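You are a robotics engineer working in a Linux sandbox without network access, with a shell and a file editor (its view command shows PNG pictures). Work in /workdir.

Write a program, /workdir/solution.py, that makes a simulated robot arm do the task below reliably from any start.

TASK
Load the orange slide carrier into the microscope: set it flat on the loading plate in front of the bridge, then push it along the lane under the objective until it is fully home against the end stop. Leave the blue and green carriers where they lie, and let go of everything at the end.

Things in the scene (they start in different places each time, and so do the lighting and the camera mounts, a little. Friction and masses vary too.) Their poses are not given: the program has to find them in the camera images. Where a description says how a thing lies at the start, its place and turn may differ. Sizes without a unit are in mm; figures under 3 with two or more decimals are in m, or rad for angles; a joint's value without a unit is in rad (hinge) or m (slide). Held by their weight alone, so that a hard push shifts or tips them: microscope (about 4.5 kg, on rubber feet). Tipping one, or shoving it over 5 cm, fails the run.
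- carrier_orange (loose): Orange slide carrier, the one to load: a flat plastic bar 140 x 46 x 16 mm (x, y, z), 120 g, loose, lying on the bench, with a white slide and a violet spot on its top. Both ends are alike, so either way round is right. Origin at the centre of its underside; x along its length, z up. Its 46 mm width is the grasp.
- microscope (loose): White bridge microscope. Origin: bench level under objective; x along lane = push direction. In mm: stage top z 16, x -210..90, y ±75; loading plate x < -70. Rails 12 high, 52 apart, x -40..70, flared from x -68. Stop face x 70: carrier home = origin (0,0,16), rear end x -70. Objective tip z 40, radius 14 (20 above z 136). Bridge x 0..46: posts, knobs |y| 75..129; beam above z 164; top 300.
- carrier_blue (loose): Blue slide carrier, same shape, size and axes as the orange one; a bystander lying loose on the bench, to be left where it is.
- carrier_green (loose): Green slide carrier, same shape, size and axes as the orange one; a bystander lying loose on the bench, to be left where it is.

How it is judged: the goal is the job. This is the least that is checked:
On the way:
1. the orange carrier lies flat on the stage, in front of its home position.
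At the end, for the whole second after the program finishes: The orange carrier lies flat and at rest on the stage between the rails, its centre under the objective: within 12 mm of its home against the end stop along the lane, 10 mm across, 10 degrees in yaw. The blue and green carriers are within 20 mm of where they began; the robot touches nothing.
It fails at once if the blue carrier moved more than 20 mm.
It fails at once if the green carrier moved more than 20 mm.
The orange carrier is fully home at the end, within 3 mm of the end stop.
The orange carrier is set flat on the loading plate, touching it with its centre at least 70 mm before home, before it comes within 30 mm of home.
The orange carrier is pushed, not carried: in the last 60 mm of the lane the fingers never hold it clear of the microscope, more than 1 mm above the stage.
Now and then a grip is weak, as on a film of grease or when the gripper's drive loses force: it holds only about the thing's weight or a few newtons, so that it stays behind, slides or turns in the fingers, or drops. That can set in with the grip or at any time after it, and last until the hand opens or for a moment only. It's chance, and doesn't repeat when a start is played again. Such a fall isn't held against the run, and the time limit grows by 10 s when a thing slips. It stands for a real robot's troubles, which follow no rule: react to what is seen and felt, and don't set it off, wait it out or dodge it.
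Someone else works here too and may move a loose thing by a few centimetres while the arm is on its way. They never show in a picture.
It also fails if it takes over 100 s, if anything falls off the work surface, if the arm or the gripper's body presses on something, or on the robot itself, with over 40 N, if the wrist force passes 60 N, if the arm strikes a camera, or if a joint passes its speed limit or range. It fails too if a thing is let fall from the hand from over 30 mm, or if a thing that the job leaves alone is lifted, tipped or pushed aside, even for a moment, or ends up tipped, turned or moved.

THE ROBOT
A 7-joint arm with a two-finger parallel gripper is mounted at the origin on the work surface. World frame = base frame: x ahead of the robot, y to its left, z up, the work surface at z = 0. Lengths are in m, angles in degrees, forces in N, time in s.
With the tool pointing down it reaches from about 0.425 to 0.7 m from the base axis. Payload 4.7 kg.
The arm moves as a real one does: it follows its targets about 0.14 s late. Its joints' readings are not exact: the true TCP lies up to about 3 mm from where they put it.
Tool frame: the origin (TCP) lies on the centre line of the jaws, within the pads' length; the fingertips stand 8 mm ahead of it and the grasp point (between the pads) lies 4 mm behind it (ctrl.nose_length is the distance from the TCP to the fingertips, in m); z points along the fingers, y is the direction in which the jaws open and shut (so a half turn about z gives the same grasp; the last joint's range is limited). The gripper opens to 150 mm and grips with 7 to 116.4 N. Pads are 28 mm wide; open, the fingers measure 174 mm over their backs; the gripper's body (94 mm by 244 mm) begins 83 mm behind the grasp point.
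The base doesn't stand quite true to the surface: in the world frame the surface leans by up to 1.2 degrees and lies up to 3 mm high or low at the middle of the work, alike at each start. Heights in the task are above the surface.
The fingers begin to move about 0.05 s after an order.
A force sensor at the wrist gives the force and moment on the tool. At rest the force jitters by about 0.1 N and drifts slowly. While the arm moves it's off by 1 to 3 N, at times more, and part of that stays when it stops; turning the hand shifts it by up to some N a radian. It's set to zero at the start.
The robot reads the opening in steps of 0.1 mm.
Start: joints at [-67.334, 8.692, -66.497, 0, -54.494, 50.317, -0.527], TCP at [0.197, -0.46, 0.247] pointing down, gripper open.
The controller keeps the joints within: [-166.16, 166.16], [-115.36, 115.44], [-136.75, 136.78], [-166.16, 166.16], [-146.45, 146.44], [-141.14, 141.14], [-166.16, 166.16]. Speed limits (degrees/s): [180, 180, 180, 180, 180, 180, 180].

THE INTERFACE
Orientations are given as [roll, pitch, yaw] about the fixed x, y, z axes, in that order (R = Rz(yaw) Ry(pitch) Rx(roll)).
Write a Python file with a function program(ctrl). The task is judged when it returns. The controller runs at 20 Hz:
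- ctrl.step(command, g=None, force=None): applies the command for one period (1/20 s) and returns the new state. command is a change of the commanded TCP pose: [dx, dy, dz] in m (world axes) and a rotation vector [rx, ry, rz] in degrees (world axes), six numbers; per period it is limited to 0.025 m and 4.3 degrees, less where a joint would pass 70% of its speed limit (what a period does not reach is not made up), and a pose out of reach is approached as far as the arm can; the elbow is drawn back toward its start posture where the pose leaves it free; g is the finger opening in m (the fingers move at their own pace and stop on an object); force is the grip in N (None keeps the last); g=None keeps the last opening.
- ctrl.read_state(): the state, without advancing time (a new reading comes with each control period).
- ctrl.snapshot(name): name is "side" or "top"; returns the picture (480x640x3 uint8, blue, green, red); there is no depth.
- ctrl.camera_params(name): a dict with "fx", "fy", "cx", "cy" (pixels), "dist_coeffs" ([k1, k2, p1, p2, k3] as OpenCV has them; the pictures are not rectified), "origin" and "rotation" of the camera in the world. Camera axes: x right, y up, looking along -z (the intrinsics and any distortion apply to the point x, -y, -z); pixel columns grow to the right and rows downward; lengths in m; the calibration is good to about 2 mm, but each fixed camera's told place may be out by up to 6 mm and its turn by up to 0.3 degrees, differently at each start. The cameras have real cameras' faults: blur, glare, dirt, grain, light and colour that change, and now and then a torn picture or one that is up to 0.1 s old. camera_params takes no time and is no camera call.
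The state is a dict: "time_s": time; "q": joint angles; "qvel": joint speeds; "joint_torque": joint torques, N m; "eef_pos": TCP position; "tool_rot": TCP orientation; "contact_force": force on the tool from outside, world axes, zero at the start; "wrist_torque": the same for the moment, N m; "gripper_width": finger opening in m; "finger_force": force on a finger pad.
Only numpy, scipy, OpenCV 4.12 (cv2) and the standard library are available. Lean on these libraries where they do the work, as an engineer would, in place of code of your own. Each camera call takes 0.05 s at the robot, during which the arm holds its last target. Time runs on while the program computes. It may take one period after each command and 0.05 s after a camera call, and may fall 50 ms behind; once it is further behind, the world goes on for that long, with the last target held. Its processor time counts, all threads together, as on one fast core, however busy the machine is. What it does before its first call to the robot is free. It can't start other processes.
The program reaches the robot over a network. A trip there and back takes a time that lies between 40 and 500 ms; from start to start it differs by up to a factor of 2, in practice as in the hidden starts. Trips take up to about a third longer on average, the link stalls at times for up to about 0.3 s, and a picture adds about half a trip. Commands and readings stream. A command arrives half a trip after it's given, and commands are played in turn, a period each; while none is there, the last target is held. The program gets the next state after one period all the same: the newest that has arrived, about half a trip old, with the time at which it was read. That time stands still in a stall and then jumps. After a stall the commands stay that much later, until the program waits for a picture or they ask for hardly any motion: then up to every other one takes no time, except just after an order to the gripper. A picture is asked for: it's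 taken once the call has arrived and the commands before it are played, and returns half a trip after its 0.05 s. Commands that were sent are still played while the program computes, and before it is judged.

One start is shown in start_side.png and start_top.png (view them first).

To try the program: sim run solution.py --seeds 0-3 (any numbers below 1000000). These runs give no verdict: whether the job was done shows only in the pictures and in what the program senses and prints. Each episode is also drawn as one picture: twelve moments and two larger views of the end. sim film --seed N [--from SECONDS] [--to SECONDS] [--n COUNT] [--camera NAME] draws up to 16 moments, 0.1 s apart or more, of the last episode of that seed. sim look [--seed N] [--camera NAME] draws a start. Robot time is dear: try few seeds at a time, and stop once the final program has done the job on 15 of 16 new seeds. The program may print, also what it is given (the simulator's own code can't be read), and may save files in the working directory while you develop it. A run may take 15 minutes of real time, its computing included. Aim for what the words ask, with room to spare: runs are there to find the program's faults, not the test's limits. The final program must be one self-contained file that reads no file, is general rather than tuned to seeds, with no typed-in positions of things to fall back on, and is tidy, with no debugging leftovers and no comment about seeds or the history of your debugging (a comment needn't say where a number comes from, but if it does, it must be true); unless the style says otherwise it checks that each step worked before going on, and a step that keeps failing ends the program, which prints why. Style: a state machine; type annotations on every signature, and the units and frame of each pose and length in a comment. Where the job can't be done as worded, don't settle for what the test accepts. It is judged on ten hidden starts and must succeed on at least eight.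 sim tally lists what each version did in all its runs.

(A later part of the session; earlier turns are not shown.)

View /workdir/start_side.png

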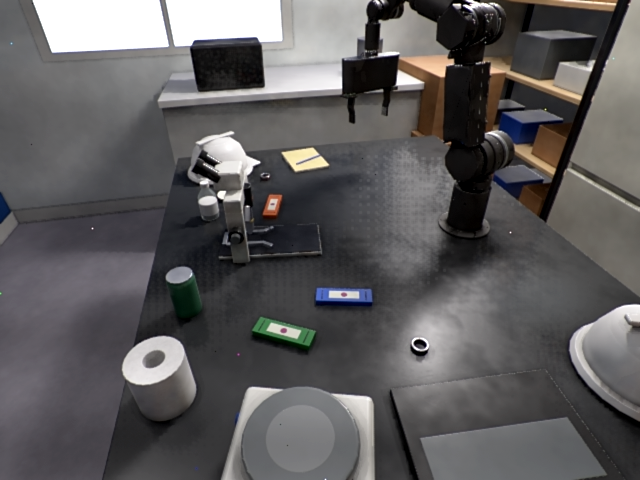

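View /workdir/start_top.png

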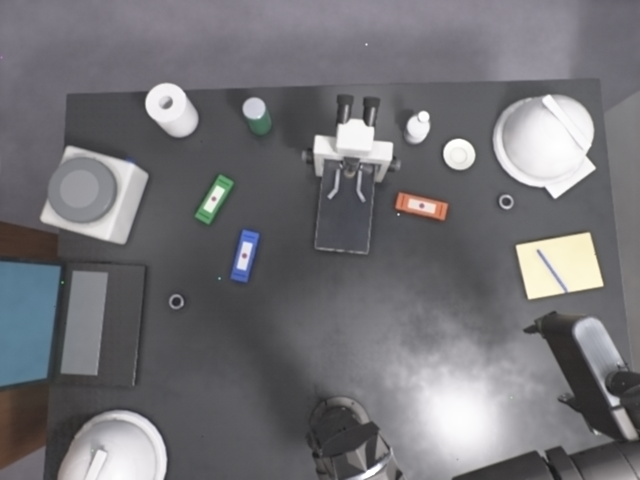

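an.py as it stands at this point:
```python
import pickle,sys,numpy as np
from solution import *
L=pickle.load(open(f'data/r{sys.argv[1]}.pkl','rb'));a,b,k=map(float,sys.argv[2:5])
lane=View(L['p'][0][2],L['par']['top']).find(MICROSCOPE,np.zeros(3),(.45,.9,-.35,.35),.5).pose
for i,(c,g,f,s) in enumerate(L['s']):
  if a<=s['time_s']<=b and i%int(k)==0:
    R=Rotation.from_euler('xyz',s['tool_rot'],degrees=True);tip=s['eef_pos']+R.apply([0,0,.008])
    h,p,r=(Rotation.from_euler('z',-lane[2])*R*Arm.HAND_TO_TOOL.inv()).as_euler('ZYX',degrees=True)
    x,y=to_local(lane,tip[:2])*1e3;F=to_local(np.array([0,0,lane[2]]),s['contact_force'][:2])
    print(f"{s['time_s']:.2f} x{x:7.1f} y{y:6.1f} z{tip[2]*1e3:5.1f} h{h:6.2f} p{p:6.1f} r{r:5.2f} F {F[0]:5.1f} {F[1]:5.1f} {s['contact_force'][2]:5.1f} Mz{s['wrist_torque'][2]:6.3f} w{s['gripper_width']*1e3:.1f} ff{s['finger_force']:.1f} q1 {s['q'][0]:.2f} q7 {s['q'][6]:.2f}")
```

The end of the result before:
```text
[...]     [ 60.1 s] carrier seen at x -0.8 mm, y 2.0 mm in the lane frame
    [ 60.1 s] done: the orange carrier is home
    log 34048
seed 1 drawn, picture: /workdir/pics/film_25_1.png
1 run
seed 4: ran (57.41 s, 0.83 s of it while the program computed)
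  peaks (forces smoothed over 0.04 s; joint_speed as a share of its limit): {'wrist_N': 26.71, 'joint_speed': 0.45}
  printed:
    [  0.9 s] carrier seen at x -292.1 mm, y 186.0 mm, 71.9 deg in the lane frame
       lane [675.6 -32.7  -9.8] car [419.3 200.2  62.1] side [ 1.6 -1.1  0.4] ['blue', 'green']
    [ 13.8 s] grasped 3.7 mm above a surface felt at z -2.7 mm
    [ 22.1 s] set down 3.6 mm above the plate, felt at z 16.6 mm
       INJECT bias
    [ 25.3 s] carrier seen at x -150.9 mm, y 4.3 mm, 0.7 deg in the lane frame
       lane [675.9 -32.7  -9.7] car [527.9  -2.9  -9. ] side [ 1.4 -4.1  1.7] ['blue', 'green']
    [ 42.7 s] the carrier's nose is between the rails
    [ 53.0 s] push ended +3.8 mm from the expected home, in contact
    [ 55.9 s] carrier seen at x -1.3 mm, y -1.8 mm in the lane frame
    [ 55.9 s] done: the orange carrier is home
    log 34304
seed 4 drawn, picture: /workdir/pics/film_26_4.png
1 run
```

```bash
cd /workdir; python3 an.py 34304 25 44 6 | cut -c1-108; echo; python3 an.py 34048 36 44 5 | cut -c1-108
```

```text
25.85 x -261.2 y-240.7 z 99.5 h-20.84 p   0.0 r-0.03 F   1.9  -0.9   3.7 Mz-0.010 w76.0 ff0.0 q1 -31.43 q7 -
26.13 x -261.0 y-240.3 z 99.5 h-20.81 p   0.0 r-0.04 F   1.2  -1.2   3.6 Mz-0.007 w80.8 ff0.0 q1 -31.38 q7 -
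26.44 x -248.9 y-212.1 z 94.0 h-17.94 p   0.6 r-0.04 F   0.1  -2.4   3.8 Mz-0.014 w83.9 ff0.0 q1 -27.39 q7 0
26.75 x -212.8 y-146.3 z 87.0 h-11.29 p   0.3 r-0.05 F   4.1  -1.5   2.8 Mz-0.009 w84.0 ff0.0 q1 -18.24 q7 2
27.05 x -186.8 y -68.7 z 79.5 h -4.32 p   0.0 r-0.03 F   1.8  -0.2   4.2 Mz-0.012 w84.0 ff0.0 q1 -8.66 q7 5.
27.82 x -174.7 y  -6.6 z 76.0 h  0.74 p  -0.0 r 0.03 F   2.3  -1.2   4.2 Mz-0.016 w84.0 ff0.0 q1 -1.64 q7 7.
28.12 x -171.4 y  -5.6 z 66.8 h  0.75 p  -0.3 r 0.07 F   3.1   0.1   4.1 Mz-0.004 w84.0 ff0.0 q1 -1.57 q7 7.
28.41 x -174.7 y  -4.3 z 41.0 h  0.92 p   0.0 r 0.02 F   2.3  -0.8   3.6 Mz-0.014 w84.0 ff0.0 q1 -1.38 q7 7.
28.73 x -174.7 y  -3.8 z 38.5 h  0.98 p  -0.0 r 0.03 F   2.2  -1.4   3.8 Mz-0.016 w84.0 ff0.0 q1 -1.32 q7 7.
29.01 x -174.9 y  -3.9 z 38.2 h  0.98 p  -0.0 r 0.03 F   2.2  -0.9   3.6 Mz-0.015 w84.0 ff0.0 q1 -1.32 q7 7.
29.31 x -175.0 y  -3.9 z 35.8 h  0.98 p   0.0 r 0.02 F   2.4  -1.6   3.6 Mz-0.014 w84.0 ff0.0 q1 -1.32 q7 7.
29.62 x -175.0 y  -3.9 z 32.5 h  0.98 p   0.0 r 0.03 F   1.7  -0.7   3.3 Mz-0.016 w84.0 ff0.0 q1 -1.32 q7 7.
29.92 x -175.0 y  -3.9 z 29.3 h  0.98 p   0.0 r 0.02 F   2.4  -1.1   3.5 Mz-0.015 w84.0 ff0.0 q1 -1.32 q7 7.
30.23 x -175.0 y  -3.9 z 25.9 h  0.98 p   0.0 r 0.02 F   2.4  -0.7   3.5 Mz-0.015 w84.0 ff0.0 q1 -1.32 q7 7.
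30.52 x -175.0 y  -3.9 z 22.6 h  0.98 p   0.0 r 0.02 F   2.6  -0.9   3.5 Mz-0.009 w84.0 ff0.0 q1 -1.32 q7 7.
30.81 x -174.9 y  -4.4 z 21.2 h  0.99 p  -0.0 r-0.03 F   2.1  -1.3   3.7 Mz-0.010 w81.5 ff0.0 q1 -1.33 q7 7.
31.12 x -174.9 y  -4.3 z 21.2 h  0.93 p  -0.0 r-0.03 F   2.1  -0.9   3.6 Mz-0.020 w46.0 ff34.6 q1 -1.32 q7 7
31.42 x -174.9 y  -4.3 z 21.2 h  0.93 p  -0.0 r-0.03 F   2.3  -1.0   3.4 Mz-0.024 w46.0 ff34.6 q1 -1.32 q7 7
31.72 x -174.9 y  -4.3 z 21.2 h  0.93 p  -0.0 r-0.03 F   2.0  -0.8   3.6 Mz-0.018 w46.0 ff34.6 q1 -1.32 q7 7
32.02 x -174.7 y  -6.1 z 21.2 h  0.70 p  -0.0 r-0.02 F   2.2   0.1   8.8 Mz 0.018 w46.0 ff34.6 q1 -1.53 q7 7
32.32 x -174.7 y  -6.2 z 21.0 h  0.68 p   0.5 r-0.08 F  -4.1  -0.6  26.6 Mz 0.025 w46.0 ff34.6 q1 -1.55 q7 7
32.61 x -172.0 y  -6.1 z 21.0 h  0.64 p   0.5 r-0.08 F  -3.4  -0.8  25.7 Mz 0.039 w46.0 ff34.6 q1 -1.59 q7 7
32.92 x -169.9 y  -6.1 z 21.0 h  0.63 p   0.5 r-0.08 F  -3.1  -1.0  25.5 Mz 0.031 w46.0 ff34.6 q1 -1.62 q7 7
33.22 x -168.6 y  -6.1 z 21.0 h  0.63 p   0.5 r-0.08 F  -3.4  -0.7  25.4 Mz 0.031 w46.0 ff34.6 q1 -1.64 q7 7
33.52 x -166.6 y  -6.1 z 21.0 h  0.63 p   0.5 r-0.08 F  -2.7  -0.5  25.6 Mz 0.031 w46.0 ff34.6 q1 -1.67 q7 7
33.82 x -164.6 y  -6.1 z 21.0 h  0.63 p   0.5 r-0.08 F  -3.0  -0.7  25.6 Mz 0.027 w46.0 ff34.6 q1 -1.70 q7 7
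34.12 x -162.9 y  -6.1 z 21.0 h  0.63 p   0.5 r-0.08 F  -2.7  -0.4  25.3 Mz 0.027 w46.0 ff34.6 q1 -1.72 q7 7
34.41 x -162.0 y  -6.1 z 21.0 h  0.63 p   0.5 r-0.08 F  -3.3  -1.0  25.2 Mz 0.024 w46.0 ff34.6 q1 -1.74 q7 7
34.73 x -159.9 y  -6.1 z 20.9 h  0.63 p   0.5 r-0.08 F  -3.2  -0.7  25.5 Mz 0.029 w46.0 ff34.6 q1 -1.77 q7 7
35.02 x -158.1 y  -6.0 z 20.9 h  0.63 p   0.5 r-0.08 F  -2.8  -0.6  25.4 Mz 0.033 w46.0 ff34.6 q1 -1.79 q7 7
35.33 x -156.5 y  -6.0 z 20.9 h  0.63 p   0.5 r-0.08 F  -3.0  -0.8  24.9 Mz 0.037 w46.0 ff34.6 q1 -1.82 q7 7
35.62 x -154.6 y  -6.0 z 20.9 h  0.63 p   0.5 r-0.08 F  -3.0  -0.5  25.4 Mz 0.031 w46.0 ff34.6 q1 -1.84 q7 7
35.92 x -152.7 y  -6.0 z 20.9 h  0.63 p   0.5 r-0.08 F  -2.8  -0.8  25.4 Mz 0.032 w46.0 ff34.6 q1 -1.87 q7 7
36.23 x -151.0 y  -6.0 z 20.9 h  0.63 p   0.5 r-0.08 F  -3.0  -0.3  25.4 Mz 0.028 w46.0 ff34.6 q1 -1.90 q7 7
36.52 x -149.2 y  -6.0 z 20.9 h  0.63 p   0.5 r-0.08 F  -3.2  -0.6  25.2 Mz 0.027 w46.0 ff34.6 q1 -1.92 q7 7
36.83 x -147.3 y  -6.0 z 20.9 h  0.63 p   0.5 r-0.08 F  -2.8  -0.3  25.1 Mz 0.029 w46.0 ff34.6 q1 -1.95 q7 7
37.12 x -145.7 y  -5.9 z 20.9 h  0.63 p   0.5 r-0.08 F  -2.7  -1.0  24.7 Mz 0.020 w46.0 ff34.6 q1 -1.97 q7 7
37.27 x -144.7 y  -5.9 z 20.9 h  0.63 p   0.5 r-0.08 F  -3.2  -0.6  25.0 Mz 0.030 w46.0 ff34.6 q1 -1.98 q7 7
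37.73 x -142.8 y  -5.9 z 20.9 h  0.63 p   0.5 r-0.08 F  -2.8  -0.2  24.9 Mz 0.031 w46.0 ff34.6 q1 -2.01 q7 7
38.02 x -140.7 y  -5.9 z 20.9 h  0.63 p   0.5 r-0.08 F  -3.0  -0.9  24.7 Mz 0.025 w46.0 ff34.6 q1 -2.04 q7 7
38.33 x -139.2 y  -5.9 z 20.9 h  0.63 p   0.5 r-0.08 F  -2.9  -0.9  24.8 Mz 0.027 w46.0 ff34.6 q1 -2.06 q7 7
38.62 x -137.4 y  -5.9 z 20.9 h  0.63 p   0.5 r-0.08 F  -2.8  -1.1  25.0 Mz 0.033 w46.0 ff34.6 q1 -2.08 q7 7
38.92 x -135.4 y  -5.9 z 20.9 h  0.63 p   0.5 r-0.08 F  -3.1  -0.9  24.5 Mz 0.024 w46.0 ff34.6 q1 -2.11 q7 7
39.23 x -133.7 y  -5.9 z 20.9 h  0.63 p   0.5 r-0.08 F  -2.8  -0.5  25.2 Mz 0.031 w46.0 ff34.6 q1 -2.13 q7 7
39.52 x -132.0 y  -5.8 z 20.9 h  0.63 p   0.5 r-0.08 F  -2.9  -0.6  24.5 Mz 0.031 w46.0 ff34.6 q1 -2.16 q7 6
39.82 x -130.1 y  -5.8 z 20.9 h  0.63 p   0.5 r-0.08 F  -2.9  -0.3  24.8 Mz 0.032 w46.0 ff34.6 q1 -2.18 q7 6
40.12 x -128.3 y  -5.8 z 20.9 h  0.63 p   0.5 r-0.08 F  -3.2  -0.6  24.5 Mz 0.027 w46.0 ff34.6 q1 -2.20 q7 6
40.42 x -126.5 y  -5.8 z 20.9 h  0.63 p   0.5 r-0.08 F  -2.8  -0.7  24.9 Mz 0.030 w46.0 ff34.6 q1 -2.23 q7 6
40.71 x -125.0 y  -5.8 z 20.9 h  0.63 p   0.5 r-0.08 F  -2.7  -0.6  24.7 Mz 0.026 w46.0 ff34.6 q1 -2.25 q7 6
41.02 x -123.1 y  -5.8 z 20.9 h  0.63 p   0.5 r-0.08 F  -2.8  -0.7  24.8 Mz 0.030 w46.0 ff34.6 q1 -2.27 q7 6
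41.32 x -121.3 y  -5.8 z 20.9 h  0.63 p   0.5 r-0.08 F  -2.4  -0.5  24.3 Mz 0.026 w46.0 ff34.6 q1 -2.29 q7 6
41.62 x -121.2 y  -5.8 z 20.9 h  0.63 p   0.5 r-0.08 F  -2.8  -0.7  24.3 Mz 0.026 w46.0 ff34.6 q1 -2.30 q7 6
41.89 x -119.5 y  -5.8 z 18.3 h  0.59 p   0.2 r-0.06 F   2.4  -0.6   2.8 Mz-0.007 w52.0 ff0.0 q1 -2.31 q7 6.
42.22 x -119.0 y  -8.4 z 18.7 h  0.33 p   0.3 r-0.07 F   2.2  -0.9   3.4 Mz-0.019 w75.9 ff0.0 q1 -2.58 q7 6.
42.51 x -115.6 y  -8.3 z 23.3 h  0.29 p   0.1 r-0.04 F   2.7  -0.8   2.4 Mz-0.011 w76.0 ff0.0 q1 -2.62 q7 6.
42.83 x -114.7 y  -8.3 z 53.2 h  0.28 p  -0.1 r-0.02 F   3.3  -1.5   4.3 Mz-0.010 w76.0 ff0.0 q1 -2.62 q7 6.
43.12 x -115.2 y  -8.4 z 58.1 h  0.27 p  -0.6 r 0.04 F   3.4  -0.8   3.1 Mz-0.003 w65.6 ff0.0 q1 -2.63 q7 6.
43.86 x -197.7 y -10.6 z 57.9 h -0.07 p -12.0 r-0.00 F   2.7  -3.0   2.4 Mz-0.066 w22.0 ff0.0 q1 0.29 q7 10.

36.04 x -166.8 y   5.7 z 21.4 h  0.71 p  -0.0 r 0.00 F   1.3   2.0   3.8 Mz-0.045 w79.2 ff0.0 q1 -3.28 q7 -1
36.31 x -166.9 y   5.7 z 21.4 h  0.65 p  -0.0 r 0.01 F   1.5   1.9   3.7 Mz-0.041 w46.2 ff34.4 q1 -3.28 q7 -
36.56 x -166.9 y   5.7 z 21.4 h  0.65 p  -0.0 r 0.01 F   1.4   2.2   3.6 Mz-0.051 w46.2 ff34.4 q1 -3.28 q7 -
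36.81 x -166.9 y   5.7 z 21.4 h  0.65 p  -0.0 r 0.00 F   1.4   1.9   3.9 Mz-0.052 w46.2 ff34.4 q1 -3.28 q7 -
37.06 x -166.9 y   5.7 z 21.4 h  0.65 p  -0.0 r 0.01 F   1.3   1.9   3.8 Mz-0.050 w46.2 ff34.4 q1 -3.28 q7 -
37.30 x -167.0 y   4.6 z 21.3 h  0.98 p   0.1 r 0.03 F   1.5   3.8  13.5 Mz-0.016 w46.2 ff34.4 q1 -3.42 q7 -
37.55 x -166.8 y   4.2 z 21.2 h  1.13 p   0.1 r 0.05 F  -0.5   5.2  23.2 Mz-0.040 w46.2 ff34.4 q1 -3.46 q7 -
37.80 x -164.2 y   2.7 z 21.2 h  1.22 p   0.2 r 0.05 F  -1.9   3.4  24.3 Mz-0.024 w46.2 ff34.4 q1 -3.53 q7 -
38.05 x -160.5 y   1.6 z 21.2 h  1.13 p   0.1 r 0.04 F  -1.7   3.3  24.0 Mz-0.021 w46.2 ff34.4 q1 -3.56 q7 -
38.31 x -158.2 y   0.8 z 21.2 h  1.04 p   0.2 r 0.05 F  -1.8   2.5  23.8 Mz-0.021 w46.2 ff34.4 q1 -3.58 q7 -
38.51 x -155.6 y   0.0 z 21.2 h  0.95 p   0.2 r 0.05 F  -1.8   2.9  23.6 Mz-0.018 w46.2 ff34.4 q1 -3.59 q7 -
38.82 x -152.3 y  -1.0 z 21.2 h  0.83 p   0.2 r 0.05 F  -1.9   2.8  24.3 Mz-0.028 w46.2 ff34.4 q1 -3.62 q7 -
39.06 x -149.9 y  -1.8 z 21.1 h  0.74 p   0.2 r 0.05 F  -2.3   3.2  23.4 Mz-0.024 w46.2 ff34.4 q1 -3.64 q7 -
39.30 x -147.1 y  -2.7 z 21.1 h  0.64 p   0.2 r 0.04 F  -2.3   3.3  23.9 Mz-0.024 w46.2 ff34.4 q1 -3.66 q7 -
39.57 x -144.8 y  -3.5 z 21.1 h  0.55 p   0.2 r 0.05 F  -2.2   3.2  23.6 Mz-0.032 w46.2 ff34.4 q1 -3.68 q7 -
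39.80 x -142.3 y  -4.3 z 21.1 h  0.46 p   0.2 r 0.04 F  -1.9   3.6  23.7 Mz-0.031 w46.2 ff34.4 q1 -3.70 q7 -
40.06 x -140.1 y  -5.0 z 21.1 h  0.38 p   0.2 r 0.04 F  -2.3   2.3  23.2 Mz-0.041 w46.2 ff34.5 q1 -3.71 q7 -
40.28 x -138.4 y  -5.1 z 21.1 h  0.36 p   0.2 r 0.04 F  -2.2   2.5  23.6 Mz-0.050 w46.2 ff34.5 q1 -3.68 q7 -
40.56 x -135.6 y  -5.2 z 21.1 h  0.31 p   0.2 r 0.04 F  -2.3   1.6  23.0 Mz-0.057 w46.2 ff34.5 q1 -3.62 q7 -
40.78 x -133.7 y  -5.2 z 21.1 h  0.26 p   0.2 r 0.04 F  -2.2   2.2  23.4 Mz-0.053 w46.2 ff34.5 q1 -3.57 q7 -
41.06 x -131.2 y  -5.2 z 21.1 h  0.22 p   0.2 r 0.04 F  -1.9   2.5  23.3 Mz-0.058 w46.2 ff34.5 q1 -3.51 q7 -
41.31 x -128.9 y  -5.2 z 21.1 h  0.18 p   0.2 r 0.04 F  -1.7   1.9  23.2 Mz-0.056 w46.2 ff34.5 q1 -3.46 q7 -
41.56 x -126.6 y  -5.2 z 21.0 h  0.13 p   0.2 r 0.04 F  -2.2   2.0  23.6 Mz-0.057 w46.2 ff34.5 q1 -3.40 q7 -
41.81 x -124.2 y  -5.3 z 21.0 h  0.08 p   0.2 r 0.04 F  -2.4   2.0  23.3 Mz-0.057 w46.2 ff34.5 q1 -3.34 q7 -
42.06 x -122.2 y  -5.3 z 21.0 h  0.04 p   0.2 r 0.04 F  -2.2   2.0  23.1 Mz-0.053 w46.2 ff34.5 q1 -3.29 q7 -
42.31 x -119.8 y  -5.3 z 21.0 h -0.02 p   0.2 r 0.04 F  -1.5   1.5  23.3 Mz-0.055 w46.2 ff34.5 q1 -3.23 q7 -
42.56 x -118.7 y  -5.3 z 21.0 h -0.04 p   0.2 r 0.04 F  -2.4   1.9  22.8 Mz-0.058 w46.2 ff34.5 q1 -3.21 q7 -
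42.81 x -118.6 y  -5.3 z 21.0 h -0.04 p   0.2 r 0.04 F  -2.1   1.8  22.4 Mz-0.059 w46.2 ff34.5 q1 -3.21 q7 -
43.07 x -117.3 y  -5.4 z 17.6 h -0.01 p  -0.0 r 0.01 F   1.7   1.0   0.2 Mz-0.046 w56.6 ff0.0 q1 -3.20 q7 -1
43.30 x -118.0 y  -4.7 z 18.5 h  0.10 p   0.2 r 0.05 F   1.6   2.4   4.0 Mz-0.055 w75.8 ff0.0 q1 -3.14 q7 -1
43.55 x -116.2 y  -4.6 z 20.4 h  0.22 p   0.0 r 0.02 F   1.4   1.9   3.3 Mz-0.050 w76.0 ff0.0 q1 -3.10 q7 -1
43.81 x -116.0 y  -4.7 z 23.7 h  0.26 p   0.2 r 0.05 F   2.6   1.0   2.5 Mz-0.045 w76.0 ff0.0 q1 -3.09 q7 -1
```

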